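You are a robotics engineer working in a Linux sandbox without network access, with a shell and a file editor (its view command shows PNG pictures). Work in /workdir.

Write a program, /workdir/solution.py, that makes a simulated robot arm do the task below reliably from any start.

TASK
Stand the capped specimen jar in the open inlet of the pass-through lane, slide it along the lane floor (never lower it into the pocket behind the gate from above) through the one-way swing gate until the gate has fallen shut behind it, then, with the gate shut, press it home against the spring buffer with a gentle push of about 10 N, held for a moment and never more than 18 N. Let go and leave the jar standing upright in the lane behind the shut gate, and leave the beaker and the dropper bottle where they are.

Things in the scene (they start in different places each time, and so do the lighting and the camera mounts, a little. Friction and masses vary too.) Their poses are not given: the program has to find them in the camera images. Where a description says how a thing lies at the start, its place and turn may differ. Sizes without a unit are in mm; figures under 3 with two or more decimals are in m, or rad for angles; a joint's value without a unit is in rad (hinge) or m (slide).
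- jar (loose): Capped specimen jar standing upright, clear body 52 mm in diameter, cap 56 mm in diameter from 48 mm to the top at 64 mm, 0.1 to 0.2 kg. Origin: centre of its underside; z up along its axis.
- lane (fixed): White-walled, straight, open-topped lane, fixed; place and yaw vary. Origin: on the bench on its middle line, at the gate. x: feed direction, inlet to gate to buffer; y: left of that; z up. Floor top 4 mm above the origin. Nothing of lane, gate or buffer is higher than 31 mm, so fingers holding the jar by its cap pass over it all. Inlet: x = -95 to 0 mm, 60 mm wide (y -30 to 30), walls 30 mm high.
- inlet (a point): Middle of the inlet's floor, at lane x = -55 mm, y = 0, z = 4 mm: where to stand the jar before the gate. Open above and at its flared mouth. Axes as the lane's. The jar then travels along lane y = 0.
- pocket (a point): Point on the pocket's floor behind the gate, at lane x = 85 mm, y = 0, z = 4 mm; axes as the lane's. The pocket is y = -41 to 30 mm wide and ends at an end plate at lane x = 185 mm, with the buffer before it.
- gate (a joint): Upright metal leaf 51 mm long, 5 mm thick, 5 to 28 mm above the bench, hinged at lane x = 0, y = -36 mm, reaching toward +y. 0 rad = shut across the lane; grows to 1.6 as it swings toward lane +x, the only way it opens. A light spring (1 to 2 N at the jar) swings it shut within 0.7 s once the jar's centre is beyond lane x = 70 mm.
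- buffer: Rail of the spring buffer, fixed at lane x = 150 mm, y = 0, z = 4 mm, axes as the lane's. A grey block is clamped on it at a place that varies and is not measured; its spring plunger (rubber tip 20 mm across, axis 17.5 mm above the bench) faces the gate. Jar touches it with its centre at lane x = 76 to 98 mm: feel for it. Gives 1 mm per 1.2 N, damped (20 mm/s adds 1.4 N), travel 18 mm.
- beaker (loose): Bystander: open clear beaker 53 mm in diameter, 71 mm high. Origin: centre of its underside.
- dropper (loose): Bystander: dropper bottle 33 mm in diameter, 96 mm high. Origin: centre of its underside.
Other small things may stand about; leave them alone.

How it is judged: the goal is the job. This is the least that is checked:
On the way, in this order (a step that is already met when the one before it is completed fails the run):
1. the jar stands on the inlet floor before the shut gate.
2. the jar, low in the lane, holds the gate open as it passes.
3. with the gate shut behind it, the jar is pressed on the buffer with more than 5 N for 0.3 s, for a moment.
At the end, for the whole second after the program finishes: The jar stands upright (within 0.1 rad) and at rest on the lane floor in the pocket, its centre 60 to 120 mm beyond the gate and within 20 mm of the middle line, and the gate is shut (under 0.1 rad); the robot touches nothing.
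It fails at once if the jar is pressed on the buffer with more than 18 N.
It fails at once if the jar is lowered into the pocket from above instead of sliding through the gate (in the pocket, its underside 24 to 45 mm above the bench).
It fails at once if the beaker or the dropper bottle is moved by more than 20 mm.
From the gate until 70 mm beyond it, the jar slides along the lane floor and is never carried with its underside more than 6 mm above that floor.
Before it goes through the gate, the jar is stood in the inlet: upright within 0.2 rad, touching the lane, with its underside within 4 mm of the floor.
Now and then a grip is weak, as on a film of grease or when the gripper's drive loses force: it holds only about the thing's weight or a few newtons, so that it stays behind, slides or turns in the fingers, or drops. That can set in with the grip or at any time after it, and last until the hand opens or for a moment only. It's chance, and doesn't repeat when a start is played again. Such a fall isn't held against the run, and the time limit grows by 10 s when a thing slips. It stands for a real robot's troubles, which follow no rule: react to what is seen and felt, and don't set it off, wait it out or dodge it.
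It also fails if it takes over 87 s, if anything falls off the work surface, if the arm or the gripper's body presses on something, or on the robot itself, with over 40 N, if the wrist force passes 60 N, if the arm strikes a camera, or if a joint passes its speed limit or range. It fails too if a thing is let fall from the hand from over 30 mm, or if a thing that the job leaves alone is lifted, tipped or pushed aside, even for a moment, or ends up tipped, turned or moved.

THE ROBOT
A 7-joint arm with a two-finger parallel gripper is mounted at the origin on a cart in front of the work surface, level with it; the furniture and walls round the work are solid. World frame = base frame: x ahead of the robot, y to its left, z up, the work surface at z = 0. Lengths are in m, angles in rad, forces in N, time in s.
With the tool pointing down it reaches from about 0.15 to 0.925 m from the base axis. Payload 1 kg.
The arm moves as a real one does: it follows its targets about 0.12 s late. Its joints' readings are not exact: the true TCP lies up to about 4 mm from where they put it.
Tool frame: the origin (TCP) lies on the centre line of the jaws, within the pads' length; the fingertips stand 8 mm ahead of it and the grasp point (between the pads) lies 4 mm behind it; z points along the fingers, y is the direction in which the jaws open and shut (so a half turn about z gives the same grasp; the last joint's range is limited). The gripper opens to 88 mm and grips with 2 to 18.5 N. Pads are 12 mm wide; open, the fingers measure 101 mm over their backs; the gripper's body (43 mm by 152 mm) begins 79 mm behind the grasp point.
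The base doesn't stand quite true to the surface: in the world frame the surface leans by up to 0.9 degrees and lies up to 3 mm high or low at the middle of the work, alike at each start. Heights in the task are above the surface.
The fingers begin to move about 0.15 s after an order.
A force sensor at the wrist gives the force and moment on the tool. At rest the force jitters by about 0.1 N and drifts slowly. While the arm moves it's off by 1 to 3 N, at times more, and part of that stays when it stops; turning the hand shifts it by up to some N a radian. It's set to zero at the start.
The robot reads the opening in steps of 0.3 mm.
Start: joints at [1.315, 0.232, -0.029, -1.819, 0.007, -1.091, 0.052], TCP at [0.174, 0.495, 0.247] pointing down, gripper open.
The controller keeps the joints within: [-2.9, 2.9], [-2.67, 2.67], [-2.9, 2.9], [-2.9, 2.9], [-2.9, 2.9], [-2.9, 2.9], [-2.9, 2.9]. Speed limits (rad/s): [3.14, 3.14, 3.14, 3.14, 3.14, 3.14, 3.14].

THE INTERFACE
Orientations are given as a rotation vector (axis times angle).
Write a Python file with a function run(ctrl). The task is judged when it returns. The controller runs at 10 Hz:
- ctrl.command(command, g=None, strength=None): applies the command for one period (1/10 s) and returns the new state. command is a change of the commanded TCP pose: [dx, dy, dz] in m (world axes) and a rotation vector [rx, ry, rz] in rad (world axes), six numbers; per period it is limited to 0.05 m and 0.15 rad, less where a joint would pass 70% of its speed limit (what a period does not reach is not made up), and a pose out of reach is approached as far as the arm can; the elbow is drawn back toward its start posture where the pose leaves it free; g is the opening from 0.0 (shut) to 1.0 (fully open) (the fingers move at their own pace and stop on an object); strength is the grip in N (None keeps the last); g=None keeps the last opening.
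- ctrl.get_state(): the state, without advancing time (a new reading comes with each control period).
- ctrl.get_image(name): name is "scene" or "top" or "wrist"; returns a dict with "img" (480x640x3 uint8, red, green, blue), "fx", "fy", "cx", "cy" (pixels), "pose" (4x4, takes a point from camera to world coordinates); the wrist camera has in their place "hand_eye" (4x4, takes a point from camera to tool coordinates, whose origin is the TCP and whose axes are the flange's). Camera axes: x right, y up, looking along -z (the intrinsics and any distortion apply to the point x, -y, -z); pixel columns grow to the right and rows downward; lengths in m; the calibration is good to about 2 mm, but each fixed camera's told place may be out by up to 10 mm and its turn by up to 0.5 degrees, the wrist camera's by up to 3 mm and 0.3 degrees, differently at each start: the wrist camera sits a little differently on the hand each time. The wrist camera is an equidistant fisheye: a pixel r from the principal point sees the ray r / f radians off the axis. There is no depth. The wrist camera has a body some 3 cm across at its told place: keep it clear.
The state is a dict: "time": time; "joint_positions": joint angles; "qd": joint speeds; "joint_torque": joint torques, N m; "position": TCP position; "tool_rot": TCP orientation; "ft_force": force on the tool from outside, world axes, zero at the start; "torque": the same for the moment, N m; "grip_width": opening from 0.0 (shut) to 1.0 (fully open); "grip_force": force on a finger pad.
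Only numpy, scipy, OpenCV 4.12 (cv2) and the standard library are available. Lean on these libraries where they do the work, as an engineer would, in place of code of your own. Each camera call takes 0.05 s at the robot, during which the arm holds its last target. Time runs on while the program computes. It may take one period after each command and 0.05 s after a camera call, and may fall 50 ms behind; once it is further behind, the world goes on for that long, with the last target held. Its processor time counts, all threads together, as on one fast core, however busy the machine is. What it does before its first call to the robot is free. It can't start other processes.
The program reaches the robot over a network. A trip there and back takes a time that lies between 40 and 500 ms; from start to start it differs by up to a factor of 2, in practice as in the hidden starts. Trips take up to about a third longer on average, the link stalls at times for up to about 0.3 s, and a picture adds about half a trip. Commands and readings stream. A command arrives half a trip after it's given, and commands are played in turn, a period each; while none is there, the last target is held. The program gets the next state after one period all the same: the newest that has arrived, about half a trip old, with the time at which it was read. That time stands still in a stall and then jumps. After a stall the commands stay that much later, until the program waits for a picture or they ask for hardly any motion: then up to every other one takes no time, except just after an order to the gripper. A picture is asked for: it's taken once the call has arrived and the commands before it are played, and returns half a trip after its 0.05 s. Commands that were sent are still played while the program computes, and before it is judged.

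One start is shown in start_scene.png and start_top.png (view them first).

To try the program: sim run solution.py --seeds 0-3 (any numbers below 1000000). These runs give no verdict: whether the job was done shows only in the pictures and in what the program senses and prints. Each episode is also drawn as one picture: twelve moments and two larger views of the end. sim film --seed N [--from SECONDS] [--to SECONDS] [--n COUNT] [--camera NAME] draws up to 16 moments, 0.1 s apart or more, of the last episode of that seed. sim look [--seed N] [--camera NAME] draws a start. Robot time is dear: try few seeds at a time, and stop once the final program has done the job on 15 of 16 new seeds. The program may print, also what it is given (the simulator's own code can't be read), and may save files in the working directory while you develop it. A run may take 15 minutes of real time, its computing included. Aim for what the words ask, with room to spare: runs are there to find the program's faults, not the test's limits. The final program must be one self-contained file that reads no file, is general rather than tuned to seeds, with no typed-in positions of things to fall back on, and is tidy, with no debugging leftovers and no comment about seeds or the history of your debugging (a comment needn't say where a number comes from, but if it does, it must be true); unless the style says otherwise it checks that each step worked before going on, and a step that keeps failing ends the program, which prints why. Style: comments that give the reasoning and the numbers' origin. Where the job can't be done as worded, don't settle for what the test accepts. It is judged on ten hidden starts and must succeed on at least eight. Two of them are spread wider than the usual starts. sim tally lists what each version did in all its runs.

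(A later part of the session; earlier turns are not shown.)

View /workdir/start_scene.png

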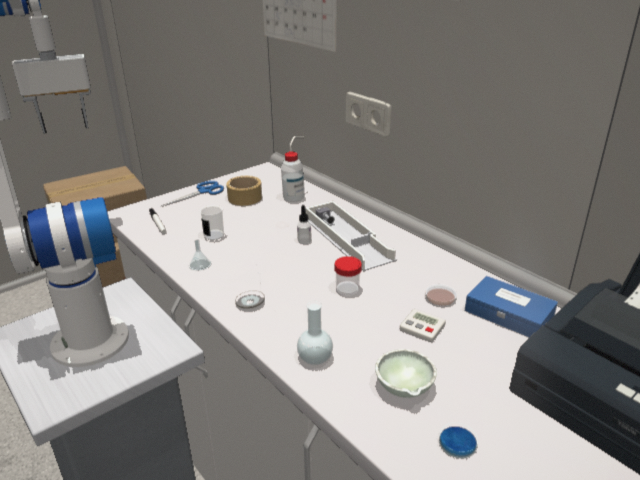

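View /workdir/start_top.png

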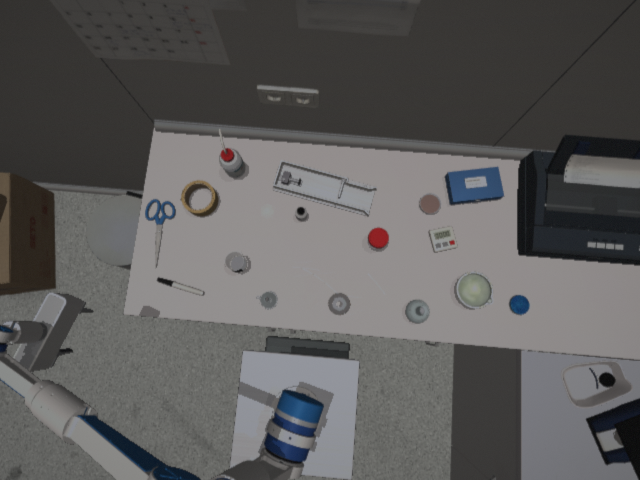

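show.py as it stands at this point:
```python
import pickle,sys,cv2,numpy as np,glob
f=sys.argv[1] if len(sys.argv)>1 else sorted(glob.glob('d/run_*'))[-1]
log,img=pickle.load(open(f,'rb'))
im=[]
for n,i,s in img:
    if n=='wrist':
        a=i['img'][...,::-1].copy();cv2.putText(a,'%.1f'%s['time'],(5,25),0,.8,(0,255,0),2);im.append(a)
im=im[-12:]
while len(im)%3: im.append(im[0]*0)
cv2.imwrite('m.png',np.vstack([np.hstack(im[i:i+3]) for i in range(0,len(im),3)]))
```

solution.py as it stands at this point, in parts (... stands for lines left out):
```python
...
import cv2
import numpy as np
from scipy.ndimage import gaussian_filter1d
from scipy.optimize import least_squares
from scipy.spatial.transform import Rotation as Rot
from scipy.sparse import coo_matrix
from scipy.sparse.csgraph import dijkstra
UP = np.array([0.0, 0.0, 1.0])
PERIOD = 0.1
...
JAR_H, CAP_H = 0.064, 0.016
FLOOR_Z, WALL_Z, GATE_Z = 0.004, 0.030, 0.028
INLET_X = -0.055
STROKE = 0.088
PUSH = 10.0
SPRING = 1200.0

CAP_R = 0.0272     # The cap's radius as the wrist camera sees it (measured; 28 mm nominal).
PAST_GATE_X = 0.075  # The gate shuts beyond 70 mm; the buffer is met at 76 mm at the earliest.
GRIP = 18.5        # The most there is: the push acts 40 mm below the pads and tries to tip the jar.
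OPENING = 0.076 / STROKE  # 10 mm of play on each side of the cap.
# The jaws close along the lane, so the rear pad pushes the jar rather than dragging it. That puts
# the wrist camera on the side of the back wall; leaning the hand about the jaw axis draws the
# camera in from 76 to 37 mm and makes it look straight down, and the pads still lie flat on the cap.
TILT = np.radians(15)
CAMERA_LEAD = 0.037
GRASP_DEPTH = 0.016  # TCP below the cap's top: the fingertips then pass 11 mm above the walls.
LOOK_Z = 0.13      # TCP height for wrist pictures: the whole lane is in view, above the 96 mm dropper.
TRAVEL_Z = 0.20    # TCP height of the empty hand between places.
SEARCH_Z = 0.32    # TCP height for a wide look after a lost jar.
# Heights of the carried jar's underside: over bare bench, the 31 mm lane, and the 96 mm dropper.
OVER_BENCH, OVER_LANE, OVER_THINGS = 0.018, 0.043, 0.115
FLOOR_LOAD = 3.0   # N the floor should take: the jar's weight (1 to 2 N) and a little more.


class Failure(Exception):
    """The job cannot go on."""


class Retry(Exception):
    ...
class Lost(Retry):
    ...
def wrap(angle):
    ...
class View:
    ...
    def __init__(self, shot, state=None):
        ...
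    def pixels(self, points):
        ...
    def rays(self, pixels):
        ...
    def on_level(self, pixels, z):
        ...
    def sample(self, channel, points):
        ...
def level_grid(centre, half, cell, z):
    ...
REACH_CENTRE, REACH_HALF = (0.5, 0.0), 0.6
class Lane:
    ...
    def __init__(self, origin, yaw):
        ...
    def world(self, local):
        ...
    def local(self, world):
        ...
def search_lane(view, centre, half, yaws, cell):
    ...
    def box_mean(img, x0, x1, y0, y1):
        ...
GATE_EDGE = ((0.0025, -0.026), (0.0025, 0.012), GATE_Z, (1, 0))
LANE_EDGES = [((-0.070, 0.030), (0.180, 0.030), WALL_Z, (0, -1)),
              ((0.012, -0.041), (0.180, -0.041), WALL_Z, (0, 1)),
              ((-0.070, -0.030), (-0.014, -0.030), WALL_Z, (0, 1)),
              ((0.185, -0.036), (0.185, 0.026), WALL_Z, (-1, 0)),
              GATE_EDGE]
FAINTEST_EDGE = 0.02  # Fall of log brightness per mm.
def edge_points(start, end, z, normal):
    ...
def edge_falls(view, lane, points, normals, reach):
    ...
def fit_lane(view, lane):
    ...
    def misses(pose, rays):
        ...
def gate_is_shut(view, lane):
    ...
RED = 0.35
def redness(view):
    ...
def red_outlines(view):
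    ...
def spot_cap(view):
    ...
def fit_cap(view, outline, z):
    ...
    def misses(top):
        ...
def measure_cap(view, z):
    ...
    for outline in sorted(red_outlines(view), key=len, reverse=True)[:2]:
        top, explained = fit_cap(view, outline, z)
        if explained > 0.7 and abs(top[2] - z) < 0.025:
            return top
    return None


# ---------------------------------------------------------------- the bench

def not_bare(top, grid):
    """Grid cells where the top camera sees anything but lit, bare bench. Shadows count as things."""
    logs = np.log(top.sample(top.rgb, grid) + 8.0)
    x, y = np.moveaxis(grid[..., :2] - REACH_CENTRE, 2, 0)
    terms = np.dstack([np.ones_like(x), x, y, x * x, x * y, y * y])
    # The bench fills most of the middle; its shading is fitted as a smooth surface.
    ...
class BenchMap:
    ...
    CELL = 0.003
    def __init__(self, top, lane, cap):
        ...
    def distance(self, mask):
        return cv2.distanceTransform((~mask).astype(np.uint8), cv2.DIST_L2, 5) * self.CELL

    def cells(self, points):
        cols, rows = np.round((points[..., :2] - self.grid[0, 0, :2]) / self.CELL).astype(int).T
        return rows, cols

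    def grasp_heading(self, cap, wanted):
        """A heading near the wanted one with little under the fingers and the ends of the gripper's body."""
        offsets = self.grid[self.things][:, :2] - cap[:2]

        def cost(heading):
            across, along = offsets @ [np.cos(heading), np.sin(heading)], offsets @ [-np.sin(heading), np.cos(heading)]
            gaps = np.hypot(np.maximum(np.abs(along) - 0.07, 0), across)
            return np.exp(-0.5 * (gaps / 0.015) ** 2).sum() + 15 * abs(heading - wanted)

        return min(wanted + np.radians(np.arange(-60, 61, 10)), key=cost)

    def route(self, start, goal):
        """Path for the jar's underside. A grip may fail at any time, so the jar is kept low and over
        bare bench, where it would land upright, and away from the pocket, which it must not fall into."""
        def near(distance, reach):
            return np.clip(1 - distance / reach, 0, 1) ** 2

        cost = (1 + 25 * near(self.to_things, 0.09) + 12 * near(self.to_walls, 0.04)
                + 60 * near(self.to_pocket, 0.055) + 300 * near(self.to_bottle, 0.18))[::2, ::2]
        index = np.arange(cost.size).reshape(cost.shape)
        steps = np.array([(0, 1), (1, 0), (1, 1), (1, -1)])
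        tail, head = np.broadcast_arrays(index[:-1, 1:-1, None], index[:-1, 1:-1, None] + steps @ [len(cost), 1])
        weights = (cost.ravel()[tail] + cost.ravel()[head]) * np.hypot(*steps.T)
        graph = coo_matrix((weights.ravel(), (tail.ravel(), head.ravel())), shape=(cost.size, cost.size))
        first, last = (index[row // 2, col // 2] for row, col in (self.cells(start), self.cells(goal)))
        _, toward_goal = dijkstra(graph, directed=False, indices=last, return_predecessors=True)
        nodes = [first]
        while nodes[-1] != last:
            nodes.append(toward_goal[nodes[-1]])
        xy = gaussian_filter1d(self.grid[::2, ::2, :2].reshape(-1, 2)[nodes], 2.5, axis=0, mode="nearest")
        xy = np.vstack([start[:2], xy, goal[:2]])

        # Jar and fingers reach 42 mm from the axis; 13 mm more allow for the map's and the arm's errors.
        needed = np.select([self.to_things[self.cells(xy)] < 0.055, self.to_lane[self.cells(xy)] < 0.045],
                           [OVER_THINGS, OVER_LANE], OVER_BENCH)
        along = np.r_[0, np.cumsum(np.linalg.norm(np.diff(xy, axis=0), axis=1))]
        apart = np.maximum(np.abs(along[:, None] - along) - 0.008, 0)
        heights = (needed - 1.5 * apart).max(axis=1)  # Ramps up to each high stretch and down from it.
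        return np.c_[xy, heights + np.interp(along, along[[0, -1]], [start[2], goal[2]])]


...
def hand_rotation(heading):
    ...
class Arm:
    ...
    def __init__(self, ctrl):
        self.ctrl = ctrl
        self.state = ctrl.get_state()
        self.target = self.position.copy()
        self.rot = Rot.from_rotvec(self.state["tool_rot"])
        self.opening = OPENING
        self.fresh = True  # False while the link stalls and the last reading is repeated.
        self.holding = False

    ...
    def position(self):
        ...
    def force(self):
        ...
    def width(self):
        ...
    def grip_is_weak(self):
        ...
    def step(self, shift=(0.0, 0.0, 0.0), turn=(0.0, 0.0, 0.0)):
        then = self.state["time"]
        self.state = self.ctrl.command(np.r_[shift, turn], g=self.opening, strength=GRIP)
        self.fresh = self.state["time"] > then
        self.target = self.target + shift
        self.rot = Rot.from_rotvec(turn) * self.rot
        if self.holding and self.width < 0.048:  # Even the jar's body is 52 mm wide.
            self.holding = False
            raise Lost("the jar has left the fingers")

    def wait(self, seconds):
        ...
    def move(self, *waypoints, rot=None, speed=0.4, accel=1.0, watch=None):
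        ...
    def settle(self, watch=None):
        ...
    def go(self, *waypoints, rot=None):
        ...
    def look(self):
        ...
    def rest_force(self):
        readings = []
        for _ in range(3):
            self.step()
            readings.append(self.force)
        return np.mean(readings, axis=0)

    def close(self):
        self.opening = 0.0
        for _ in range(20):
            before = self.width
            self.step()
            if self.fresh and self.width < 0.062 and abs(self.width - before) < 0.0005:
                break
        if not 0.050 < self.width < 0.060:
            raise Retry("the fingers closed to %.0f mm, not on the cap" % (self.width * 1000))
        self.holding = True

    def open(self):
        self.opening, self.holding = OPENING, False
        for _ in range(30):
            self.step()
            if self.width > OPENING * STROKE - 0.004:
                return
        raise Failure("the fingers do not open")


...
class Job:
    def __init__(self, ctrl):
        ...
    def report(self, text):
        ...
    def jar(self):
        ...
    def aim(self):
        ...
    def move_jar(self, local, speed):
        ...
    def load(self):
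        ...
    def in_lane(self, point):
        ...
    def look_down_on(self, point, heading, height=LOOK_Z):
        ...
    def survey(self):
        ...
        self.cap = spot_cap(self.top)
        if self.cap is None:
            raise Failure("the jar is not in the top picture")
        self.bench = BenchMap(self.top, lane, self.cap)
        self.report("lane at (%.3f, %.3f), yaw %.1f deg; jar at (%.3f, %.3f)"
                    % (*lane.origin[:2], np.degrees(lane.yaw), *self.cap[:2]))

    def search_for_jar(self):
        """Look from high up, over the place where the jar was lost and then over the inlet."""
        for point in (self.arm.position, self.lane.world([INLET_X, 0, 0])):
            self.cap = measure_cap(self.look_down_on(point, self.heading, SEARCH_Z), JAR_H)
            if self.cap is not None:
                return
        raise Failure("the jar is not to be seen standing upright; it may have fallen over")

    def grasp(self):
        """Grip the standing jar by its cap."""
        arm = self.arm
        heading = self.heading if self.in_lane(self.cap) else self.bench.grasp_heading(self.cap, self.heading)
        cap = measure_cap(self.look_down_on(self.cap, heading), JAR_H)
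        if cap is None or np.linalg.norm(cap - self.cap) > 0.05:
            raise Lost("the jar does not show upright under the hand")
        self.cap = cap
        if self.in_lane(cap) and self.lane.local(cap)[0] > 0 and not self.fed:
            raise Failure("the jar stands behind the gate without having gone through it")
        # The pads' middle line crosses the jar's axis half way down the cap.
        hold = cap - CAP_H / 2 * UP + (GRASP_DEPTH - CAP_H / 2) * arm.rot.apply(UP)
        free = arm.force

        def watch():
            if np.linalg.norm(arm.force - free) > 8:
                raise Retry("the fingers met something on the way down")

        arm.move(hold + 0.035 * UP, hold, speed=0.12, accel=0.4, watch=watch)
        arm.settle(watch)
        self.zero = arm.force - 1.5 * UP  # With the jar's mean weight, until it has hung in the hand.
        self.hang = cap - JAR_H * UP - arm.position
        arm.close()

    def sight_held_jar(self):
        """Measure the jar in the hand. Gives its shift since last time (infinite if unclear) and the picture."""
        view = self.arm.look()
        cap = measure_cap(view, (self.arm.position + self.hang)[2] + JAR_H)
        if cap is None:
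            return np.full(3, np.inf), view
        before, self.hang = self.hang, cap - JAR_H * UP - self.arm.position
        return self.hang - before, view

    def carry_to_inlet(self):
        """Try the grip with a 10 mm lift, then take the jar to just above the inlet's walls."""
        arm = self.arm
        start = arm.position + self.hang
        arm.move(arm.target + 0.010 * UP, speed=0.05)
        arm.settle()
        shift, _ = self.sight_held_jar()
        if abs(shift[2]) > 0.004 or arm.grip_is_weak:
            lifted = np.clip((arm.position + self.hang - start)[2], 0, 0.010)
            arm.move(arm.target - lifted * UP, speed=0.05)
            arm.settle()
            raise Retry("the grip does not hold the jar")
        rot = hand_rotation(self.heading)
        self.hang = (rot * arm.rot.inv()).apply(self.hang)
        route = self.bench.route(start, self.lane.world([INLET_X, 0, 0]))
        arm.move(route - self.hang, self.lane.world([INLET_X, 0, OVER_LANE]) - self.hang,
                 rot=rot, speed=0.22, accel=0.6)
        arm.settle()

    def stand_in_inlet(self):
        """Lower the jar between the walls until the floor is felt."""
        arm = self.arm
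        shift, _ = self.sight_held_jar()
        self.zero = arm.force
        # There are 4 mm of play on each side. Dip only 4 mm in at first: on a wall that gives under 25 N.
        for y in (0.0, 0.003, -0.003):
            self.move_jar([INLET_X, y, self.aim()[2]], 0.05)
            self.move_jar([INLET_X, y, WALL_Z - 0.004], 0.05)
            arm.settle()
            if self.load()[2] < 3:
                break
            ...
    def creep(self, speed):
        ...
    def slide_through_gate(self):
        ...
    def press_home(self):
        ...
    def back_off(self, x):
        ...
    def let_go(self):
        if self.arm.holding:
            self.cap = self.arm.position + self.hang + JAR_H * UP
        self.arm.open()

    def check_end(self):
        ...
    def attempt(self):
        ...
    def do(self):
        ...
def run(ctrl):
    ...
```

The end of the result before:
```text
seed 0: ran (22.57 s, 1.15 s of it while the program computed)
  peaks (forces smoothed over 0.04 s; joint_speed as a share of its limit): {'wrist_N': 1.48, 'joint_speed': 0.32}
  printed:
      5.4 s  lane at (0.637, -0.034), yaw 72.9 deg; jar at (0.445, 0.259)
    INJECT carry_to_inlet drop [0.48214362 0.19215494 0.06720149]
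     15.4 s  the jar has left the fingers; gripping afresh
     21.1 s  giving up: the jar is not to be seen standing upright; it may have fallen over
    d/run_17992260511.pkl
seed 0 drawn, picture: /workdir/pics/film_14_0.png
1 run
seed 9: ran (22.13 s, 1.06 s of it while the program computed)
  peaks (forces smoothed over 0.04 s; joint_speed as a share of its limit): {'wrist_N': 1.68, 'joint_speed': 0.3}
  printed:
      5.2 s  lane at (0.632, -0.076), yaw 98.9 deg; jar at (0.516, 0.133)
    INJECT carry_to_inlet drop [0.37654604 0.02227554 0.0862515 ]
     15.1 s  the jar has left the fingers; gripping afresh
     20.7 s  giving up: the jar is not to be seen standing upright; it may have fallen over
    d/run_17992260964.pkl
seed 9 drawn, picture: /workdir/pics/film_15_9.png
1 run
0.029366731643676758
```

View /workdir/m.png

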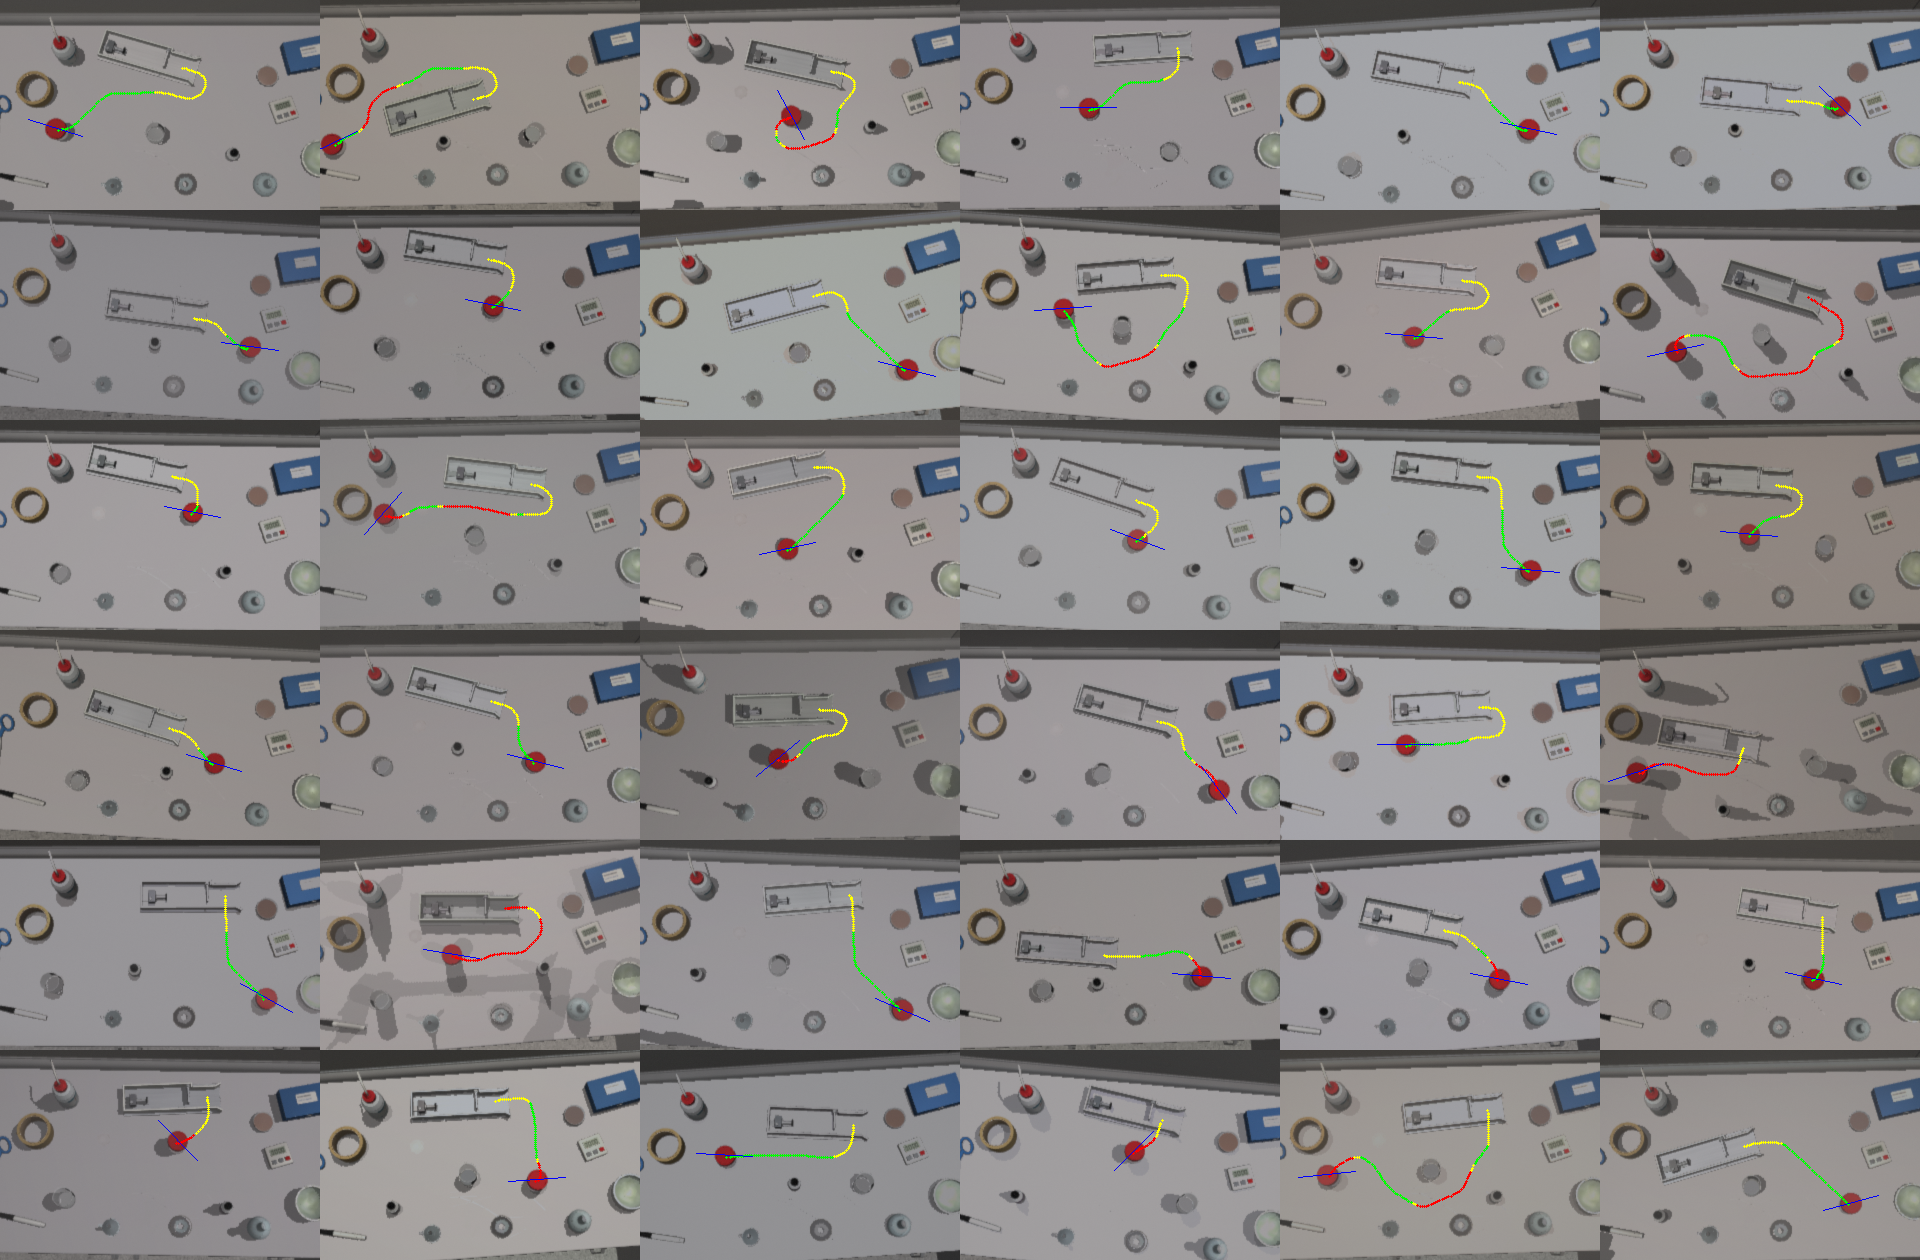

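```bash
cd /workdir; python3 show.py d/run_17992260511.pkl; cp m.png a.png; python3 show.py d/run_17992260964.pkl; python3 -c "
import cv2,numpy as np
cv2.imwrite('m.png',np.vstack([cv2.imread('a.png')[480:,:1280],cv2.imread('m.png')[480:,:1280]]))"; sim film --seed 0 --from 14.6 --to 15.7 --n 12 --camera wrist; sim film --seed 9 --from 14.4 --to 15.5 --n 12 --camera wrist
```

View /workdir/m.png

```text
picture: /workdir/pics/part_0_0.png
picture: /workdir/pics/part_1_9.png
```

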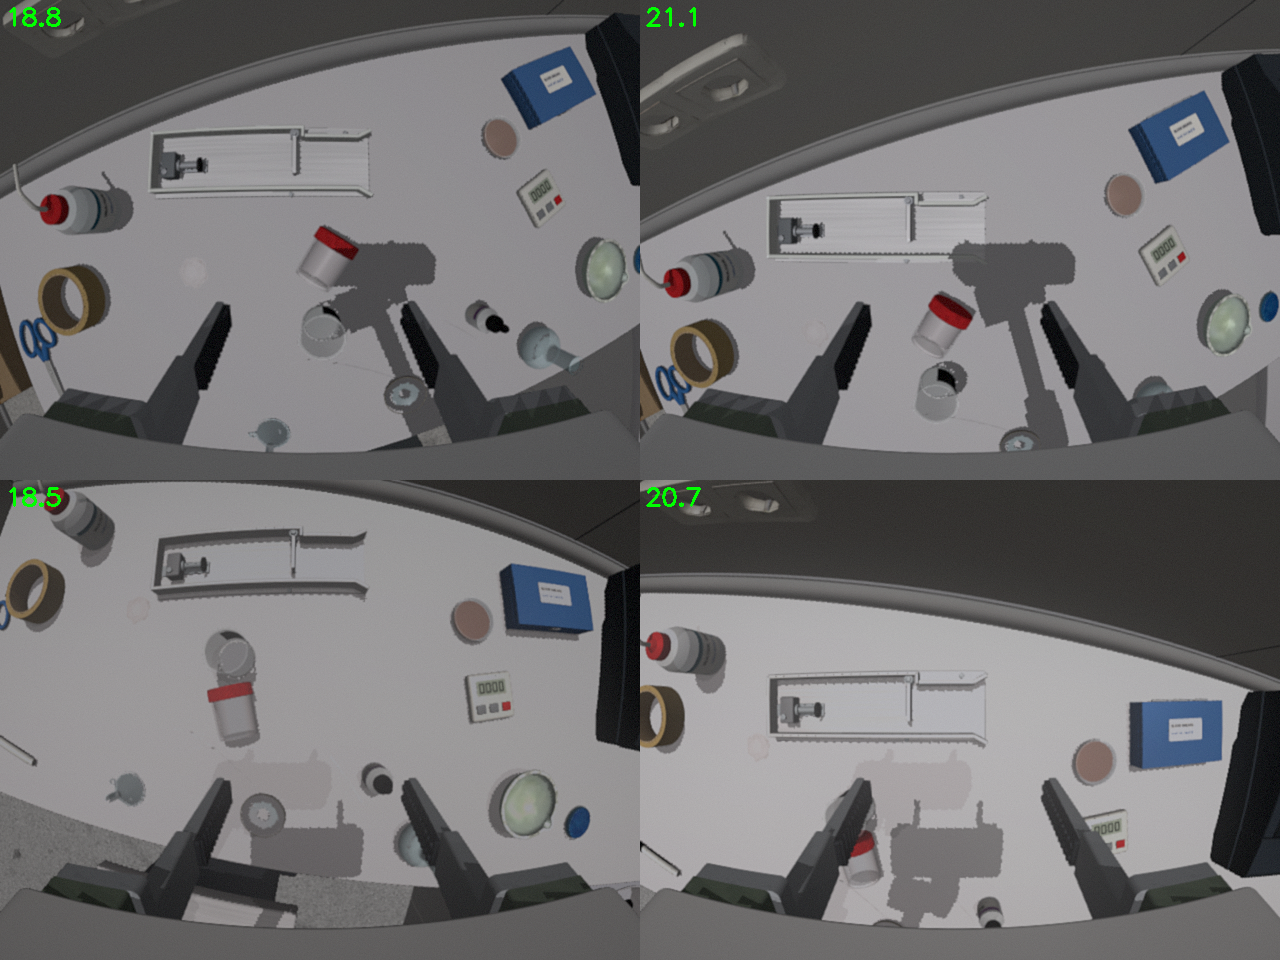

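View /workdir/pics/part_0_0.png

View /workdir/pics/part_1_9.png

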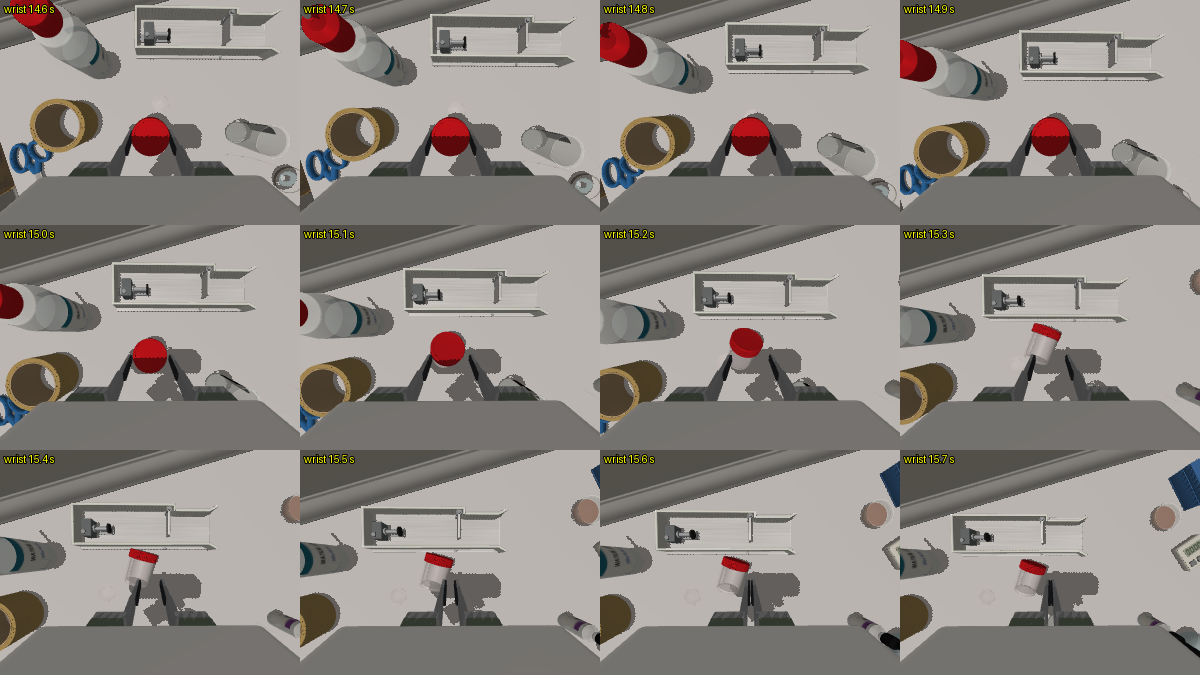

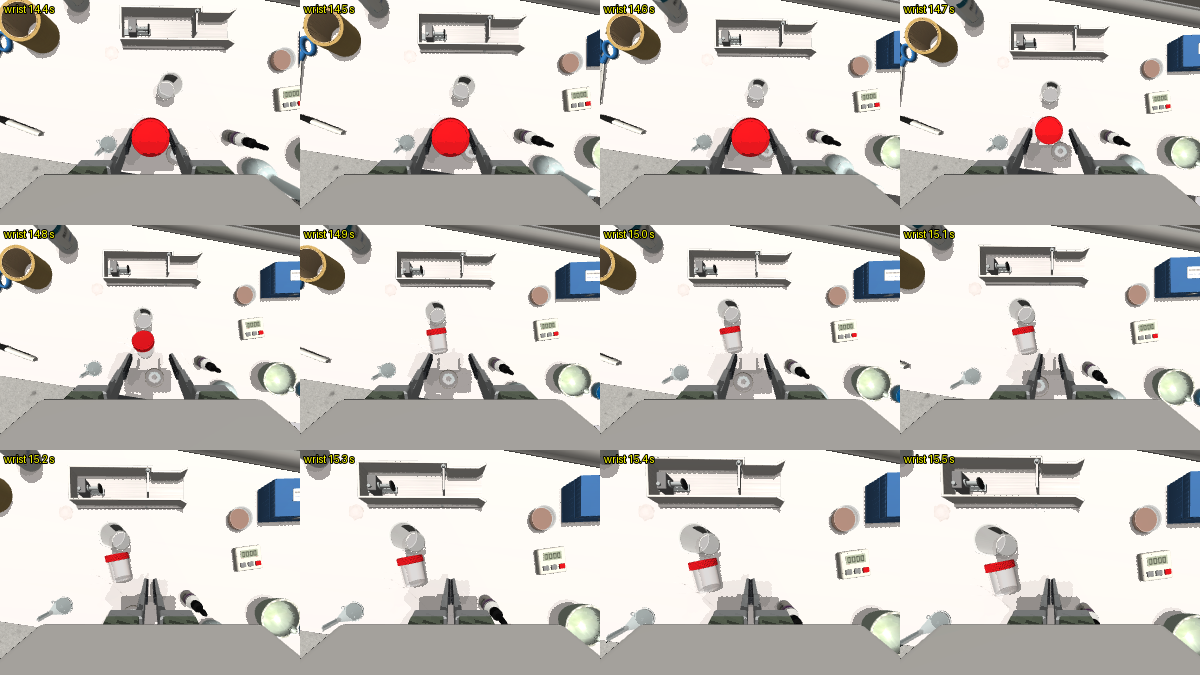

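```bash
cd /workdir; python3 - <<'E'
s=open('solution.py').read()
def rep(a,b):
    global s
    assert s.count(a)==1,a
    s=s.replace(a,b)
rep('''# Heights of the carried jar's underside: over bare bench, the 31 mm lane, and the 96 mm dropper.
OVER_BENCH, OVER_LANE, OVER_THINGS = 0.018, 0.043, 0.115
''','''# Heights of the carried jar's underside. The low one clears the 31 mm lane, and lets a slipping jar
# fall free of the moving fingers, which would otherwise drag it over. The high one clears the dropper.
CARRY_LOW, CARRY_HIGH = 0.042, 0.115
''')
rep('''np.select([self.to_things[self.cells(xy)] < 0.055, self.to_lane[self.cells(xy)] < 0.045],
                           [OVER_THINGS, OVER_LANE], OVER_BENCH)''','''np.where(self.to_things[self.cells(xy)] < 0.055, CARRY_HIGH, CARRY_LOW)''')
rep("[INLET_X, 0, OVER_LANE]","[INLET_X, 0, CARRY_LOW]")
rep("speed=0.22, accel=0.6","speed=0.18, accel=0.6")
rep("OPENING = 0.076","LIGHT_GRIP = 2.5   # Holds the jar's weight but lets it swing about the jaw axis.\nOPENING = 0.076")
rep("        self.opening = OPENING\n        self.fresh","        self.opening, self.strength = OPENING, GRIP\n        self.fresh")
rep("strength=GRIP)\n        self.fresh","strength=self.strength)\n        self.fresh")
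rep('''    def close(self):
        self.opening = 0.0
''','''    def close(self, strength=GRIP):
        self.opening, self.strength = 0.0, strength
''')
rep("self.opening, self.holding = OPENING, False","self.opening, self.strength, self.holding = OPENING, GRIP, False")
rep('''# ---------------------------------------------------------------- the bench
''','''def measure_fallen_jar(view, near):
    """For a jar on its side near a point: the middle of its cap and the direction from its foot to
    its cap. From above the cap is a red band, 56 by 16 mm. None if there is no such band."""
    for outline in red_outlines(view):
        rim = view.on_level(outline, CAP_R)[:, :2]
        corners = cv2.boxPoints(cv2.minAreaRect((rim * 1000).astype(np.float32))) / 1000
        short, long = sorted((corners[1] - corners[0], corners[2] - corners[1]), key=np.linalg.norm)
        middle = np.r_[corners.mean(axis=0), CAP_R]
        if (0.048 < np.linalg.norm(long) < 0.066 and np.linalg.norm(short) < 0.042
                and np.linalg.norm(middle[:2] - near[:2]) < 0.2):
            break
    else:
        return None
    axis = np.r_[short, 0.0] / np.linalg.norm(short)

    def flanks(way):
        """How clearly both flanks of the 52 mm clear body show behind the cap."""
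        frame = Lane(middle, np.arctan2(way[1], way[0]))
        falls = [edge_falls(view, frame, *edge_points((-0.050, y), (-0.014, y), 0.0, (0, 1)), 0.004)[1]
                 for y in (-0.026, 0.026)]
        return np.prod([np.median(np.abs(fall).max(axis=1)) for fall in falls])

    return middle, max(axis, -axis, key=flanks)


# ---------------------------------------------------------------- the bench
''')
a=s.index("    def search_for_jar"); b=s.index("    def sight_held_jar")
s=s[:a]+'''    def search_for_jar(self):
        """Look from high up, over the place where the jar was lost and then over the inlet."""
        for point in (self.arm.position, self.lane.world([INLET_X, 0, 0])):
            view = self.look_down_on(point, self.heading, SEARCH_Z)
            self.cap = measure_cap(view, JAR_H)
            if self.cap is None and (fallen := measure_fallen_jar(view, point)):
                self.stand_up(*fallen)
            if self.cap is not None:
                return
        raise Failure("the jar is nowhere to be seen")

    def stand_up(self, middle, axis):
        """Lift a fallen jar by its cap in a light grip, so that it swings down, and set it on its foot."""
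        arm = self.arm
        self.report("the jar has fallen over; standing it up")

        def heading():
            return self.heading + wrap(2 * (np.arctan2(axis[1], axis[0]) - self.heading)) / 2

        fallen = measure_fallen_jar(self.look_down_on(middle, heading()), middle)
        if fallen is None:
            raise Lost("the fallen jar does not show under the hand")
        middle, axis = fallen
        fingers = middle + np.outer([-0.042, 0.042], np.cross(UP, axis))
        if self.bench.clearance(fingers) < 0.008:
            raise Failure("the fallen jar lies too close to something else to be gripped")
        arm.move(arm.target, rot=hand_rotation(heading()))
        self.reach_down_to(middle + 0.002 * arm.rot.apply(UP))
        arm.close(LIGHT_GRIP)
        # Hanging askew, the jar reaches 62 mm below the grip, and upright 56 mm. Coming down toward
        # the foot's side rolls it off its rim; it rights itself from any lean under about 40 degrees.
        start = arm.target
        arm.move(start - 0.020 * axis + 0.042 * UP, speed=0.05)
        arm.wait(0.3)
        arm.move(start - 0.042 * axis + 0.029 * UP, speed=0.04)
        arm.settle()
        arm.open()
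        self.cap = np.r_[arm.position[:2], JAR_H]

    def reach_down_to(self, goal):
        """Bring the open fingers down round the jar, straight down for the last 45 mm."""
        arm, free = self.arm, self.arm.force

        def watch():
            if np.linalg.norm(arm.force - free) > 8:
                raise Retry("the fingers met something on the way down")

        arm.move(goal + 0.045 * UP, goal, speed=0.12, accel=0.4, watch=watch)
        arm.settle(watch)

    def grasp(self):
        """Grip the standing jar by its cap."""
        arm = self.arm
        heading = self.heading if self.in_lane(self.cap) else self.bench.grasp_heading(self.cap, self.heading)
        cap = measure_cap(self.look_down_on(self.cap, heading), JAR_H)
        if cap is None or np.linalg.norm(cap - self.cap) > 0.06:
            raise Lost("the jar does not show upright under the hand")
        self.cap = cap
        if self.in_lane(cap) and self.lane.local(cap)[0] > 0 and not self.fed:
            raise Failure("the jar stands behind the gate without having gone through it")
        # The pads' middle line crosses the jar's axis half way down the cap.
        self.reach_down_to(cap - CAP_H / 2 * UP + (GRASP_DEPTH - CAP_H / 2) * arm.rot.apply(UP))
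        self.zero = arm.force - 1.5 * UP  # With the jar's mean weight, until it has hung in the hand.
        self.hang = cap - JAR_H * UP - arm.position
        arm.close()

'''+s[b:]
rep('''    def grasp_heading(self''','''    def clearance(self, points):
        return np.minimum(self.to_things, self.to_lane)[self.cells(points)].min()

    def grasp_heading(self''')
rep('''        if self.arm.holding:
            self.cap =''','''        if self.arm.holding:
            self.cap =''')
open('solution.py','w').write(s)
E
cat > t6.py <<'E'
from solution import *
import pickle
for f in ('d/run_17992260511.pkl','d/run_17992260964.pkl'):
    log,img=pickle.load(open(f,'rb'))
    for n,i,s in img[-2:]:
        v=View(i,s);print(measure_fallen_jar(v,v.eye))
E
python3 t6.py
cat > inj.sh <<'E'
cat solution.py rec.txt inj.txt > inj$1.py; echo "PLAN=$3" >> inj$1.py; echo "$4" >> inj$1.py; sim run inj$1.py --seeds $2
E
bash inj.sh A 0 "{'carry_to_inlet':(28,31,'drop'),'press_home':(1,45,'weak')}"
bash inj.sh B 32 "{'carry_to_inlet':(26,29,'drop')}" "CARRY_LOW=0.018
_r=BenchMap.route
def _route(s,a,b):
    global CARRY_LOW
    r=_r(s,a,b); CARRY_LOW=0.042; return r
BenchMap.route=_route"
```

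```text
(array([ 0.526454  , -0.05292374,  0.0272    ], dtype=float32), array([ 0.66101605, -0.7503718 ,  0.        ], dtype=float32))
(array([ 0.5267634 , -0.05232372,  0.0272    ], dtype=float32), array([ 0.6225588 , -0.78257304,  0.        ], dtype=float32))
(array([ 0.4517377 , -0.02818676,  0.0272    ], dtype=float32), array([0.9434945 , 0.33138826, 0.        ], dtype=float32))
None
seed 0: stopped at 97.01 s: out of time (97.01 s, 1.27 s of it while the program computed)
  peaks (forces smoothed over 0.04 s; joint_speed as a share of its limit): {'wrist_N': 11.54, 'joint_speed': 0.32}
  printed:
      5.5 s  lane at (0.637, -0.034), yaw 72.9 deg; jar at (0.445, 0.258)
    INJECT carry_to_inlet drop [0.4629486  0.21240032 0.09062207]
     15.6 s  the jar has left the fingers; gripping afresh
     19.2 s  the jar has fallen over; standing it up
     31.8 s  the jar does not show upright under the hand; gripping afresh
     34.4 s  the jar has fallen over; standing it up
     50.7 s  the grip does not hold the jar; gripping afresh
     68.2 s  the jar stands in the inlet
     74.7 s  the gate has fallen shut behind the jar
    INJECT press_home weak [0.66020732 0.03985092 0.05050968]
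     79.9 s  the jar gives way in the fingers under the push; gripping afresh
     87.7 s  the gate has fallen shut behind the jar
     94.5 s  pressed home with 10.0 N, the buffer met at 93 mm
    d/run_17992264502.pkl
seed 0 drawn, picture: /workdir/pics/film_16_0.png
1 run
seed 32: ran (24.73 s, 1.6 s of it while the program computed)
  peaks (forces smoothed over 0.04 s; joint_speed as a share of its limit): {'wrist_N': 3.19, 'joint_speed': 0.46}
  printed:
      5.8 s  lane at (0.592, -0.149), yaw 83.0 deg; jar at (0.520, 0.154)
    INJECT carry_to_inlet drop [0.51957024 0.07155708 0.06524259]
     16.4 s  the jar has left the fingers; gripping afresh
     19.8 s  the jar has fallen over; standing it up
     23.3 s  giving up: the fallen jar lies too close to something else to be gripped
    d/run_17992265028.pkl
seed 32 drawn, picture: /workdir/pics/film_17_32.png
1 run
```

```bash
cd /workdir; sim film --seed 0 --from 14.9 --to 15.6 --n 8 --camera wrist; sim film --seed 0 --from 24.5 --to 32 --n 16 --camera wrist; python3 - <<'E'
import pickle,numpy as np,cv2
np.set_printoptions(precision=2,suppress=True)
log,img=pickle.load(open('d/run_17992264502.pkl','rb'))
for c,g,s in log:
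    if 14.6<s['time']<15.7 or (25<s['time']<30 and round(s['time']*10)%2==0) or 48<s['time']<50 and round(s['time']*10)%2==0: print('%.1f'%s['time'],g,(s['position']*1000).round(),s['ft_force'],'%.1f %.1f'%(s['grip_width']*88,s['grip_force']))
im=[i['img'][...,::-1] for n,i,s in img if 18<s['time']<47]
_,img=pickle.load(open('d/run_17992265028.pkl','rb'))
im=im[:5]+[img[-1][1]['img'][...,::-1]]
cv2.imwrite('m.png',np.vstack([np.hstack(im[i:i+3]) for i in (0,3)]))
E
ls -t pics | head -2
```

View /workdir/m.png

View /workdir/pics/part_2_0.png

View /workdir/pics/part_3_0.png

```text
picture: /workdir/pics/part_2_0.png
picture: /workdir/pics/part_3_0.png
14.6 0.0 [454. 222.  90.] [ 0.79 -1.72 -1.28] 54.2 18.5
14.8 0.0 [463. 212.  91.] [ 0.81 -1.6  -0.77] 54.2 18.5
14.8 0.68 [471. 204.  91.] [ 0.46 -1.02 -1.54] 54.2 18.5
14.9 0.68 [482. 193.  91.] [ 0.54 -1.64 -1.15] 54.2 18.5
15.1 0.68 [493. 182.  91.] [ 0.67 -1.06 -0.4 ] 54.2 18.5
15.1 0.0 [501. 174.  91.] [-0.22 -0.94 -1.1 ] 54.2 18.5
15.2 0.0 [511. 164.  91.] [ 1.17 -0.87  0.41] 56.9 0.0
15.3 0.0 [525. 149.  91.] [ 1.32 -1.83 -0.27] 59.5 0.0
15.5 0.0 [536. 135.  91.] [ 1.49 -0.54  0.9 ] 59.9 0.0
15.5 0.0 [543. 123.  91.] [ 0.85 -1.72  0.31] 54.5 0.0
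15.6 0.0 [548. 107.  91.] [ 2.04 -1.97  0.27] 38.2 0.0
25.0 0.0 [603.  96.  26.] [ 0.59 -1.68  0.48] 54.9 2.5
25.2 0.0 [603.  96.  26.] [ 0.8  -1.61  0.47] 54.9 2.5
25.4 0.0 [603.  96.  26.] [ 0.85 -1.83  0.06] 54.9 2.5
25.6 0.0 [602.  96.  26.] [ 1.02 -2.19 -0.99] 54.9 2.5
25.8 0.0 [601.  98.  32.] [ 0.52 -1.94 -1.11] 54.9 2.5
26.0 0.0 [598. 100.  40.] [ 0.63 -1.85 -0.84] 54.9 2.5
26.2 0.0 [594. 103.  49.] [ 0.33 -1.94 -1.5 ] 54.9 2.5
26.4 0.0 [591. 105.  58.] [ 1.19 -2.33 -0.87] 54.9 2.5
26.6 0.0 [588. 107.  64.] [ 0.53 -1.72 -0.65] 54.9 2.5
26.8 0.0 [587. 108.  67.] [ 0.74 -1.99 -1.04] 54.9 2.5
27.2 0.0 [586. 109.  67.] [ 0.84 -1.95 -0.82] 54.9 2.5
27.4 0.0 [585. 110.  66.] [ 1.11 -1.93 -0.85] 54.9 2.5
27.6 0.0 [581. 113.  64.] [ 0.84 -1.34 -0.7 ] 54.9 2.5
27.8 0.0 [576. 117.  60.] [ 0.77 -1.7  -0.87] 54.9 2.5
28.0 0.0 [571. 120.  56.] [ 0.73 -1.98 -1.01] 54.9 2.5
28.2 0.0 [570. 122.  55.] [ 0.79 -1.75 -1.09] 54.9 2.5
28.4 0.8636363636363636 [570. 121.  55.] [ 0.92 -1.82 -0.82] 54.9 2.5
28.4 0.8636363636363636 [570. 121.  55.] [ 0.71 -1.67 -0.7 ] 54.9 2.5
28.4 0.8636363636363636 [570. 121.  55.] [ 0.71 -1.67 -0.7 ] 54.9 2.5
28.8 0.8636363636363636 [570. 122.  55.] [ 0.91 -1.75 -0.88] 54.9 2.5
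29.0 0.8636363636363636 [570. 122.  55.] [ 1.46 -1.76  0.77] 57.2 0.0
29.2 0.8636363636363636 [570. 121.  55.] [ 0.93 -1.99  0.48] 75.5 0.0
29.4 0.8636363636363636 [570. 122.  55.] [ 0.95 -1.89  0.41] 76.2 0.0
29.6 0.8636363636363636 [570. 122.  55.] [ 0.91 -1.82  0.31] 76.2 0.0
29.8 0.8636363636363636 [570. 121.  55.] [ 0.8  -1.45  0.24] 76.2 0.0
48.2 0.0 [548. 150.  48.] [ 1.16 -1.47  0.41] 76.2 0.0
48.4 0.0 [548. 150.  48.] [ 1.15 -1.39  0.43] 76.2 0.0
48.6 0.0 [548. 151.  48.] [ 2.26 -1.68 -0.26] 54.5 15.3
48.8 0.0 [548. 151.  48.] [ 0.73 -1.42  0.36] 54.5 9.5
49.0 0.0 [548. 151.  48.] [ 0.75 -1.3   0.26] 54.5 6.6
49.2 0.0 [548. 151.  49.] [ 0.87 -1.05 -0.24] 54.5 6.6
49.4 0.0 [549. 151.  55.] [ 0.8  -1.55  0.77] 54.5 6.6
49.6 0.0 [549. 151.  59.] [ 1.19 -1.21  0.88] 54.2 6.6
part_3_0.png
part_2_0.png
```

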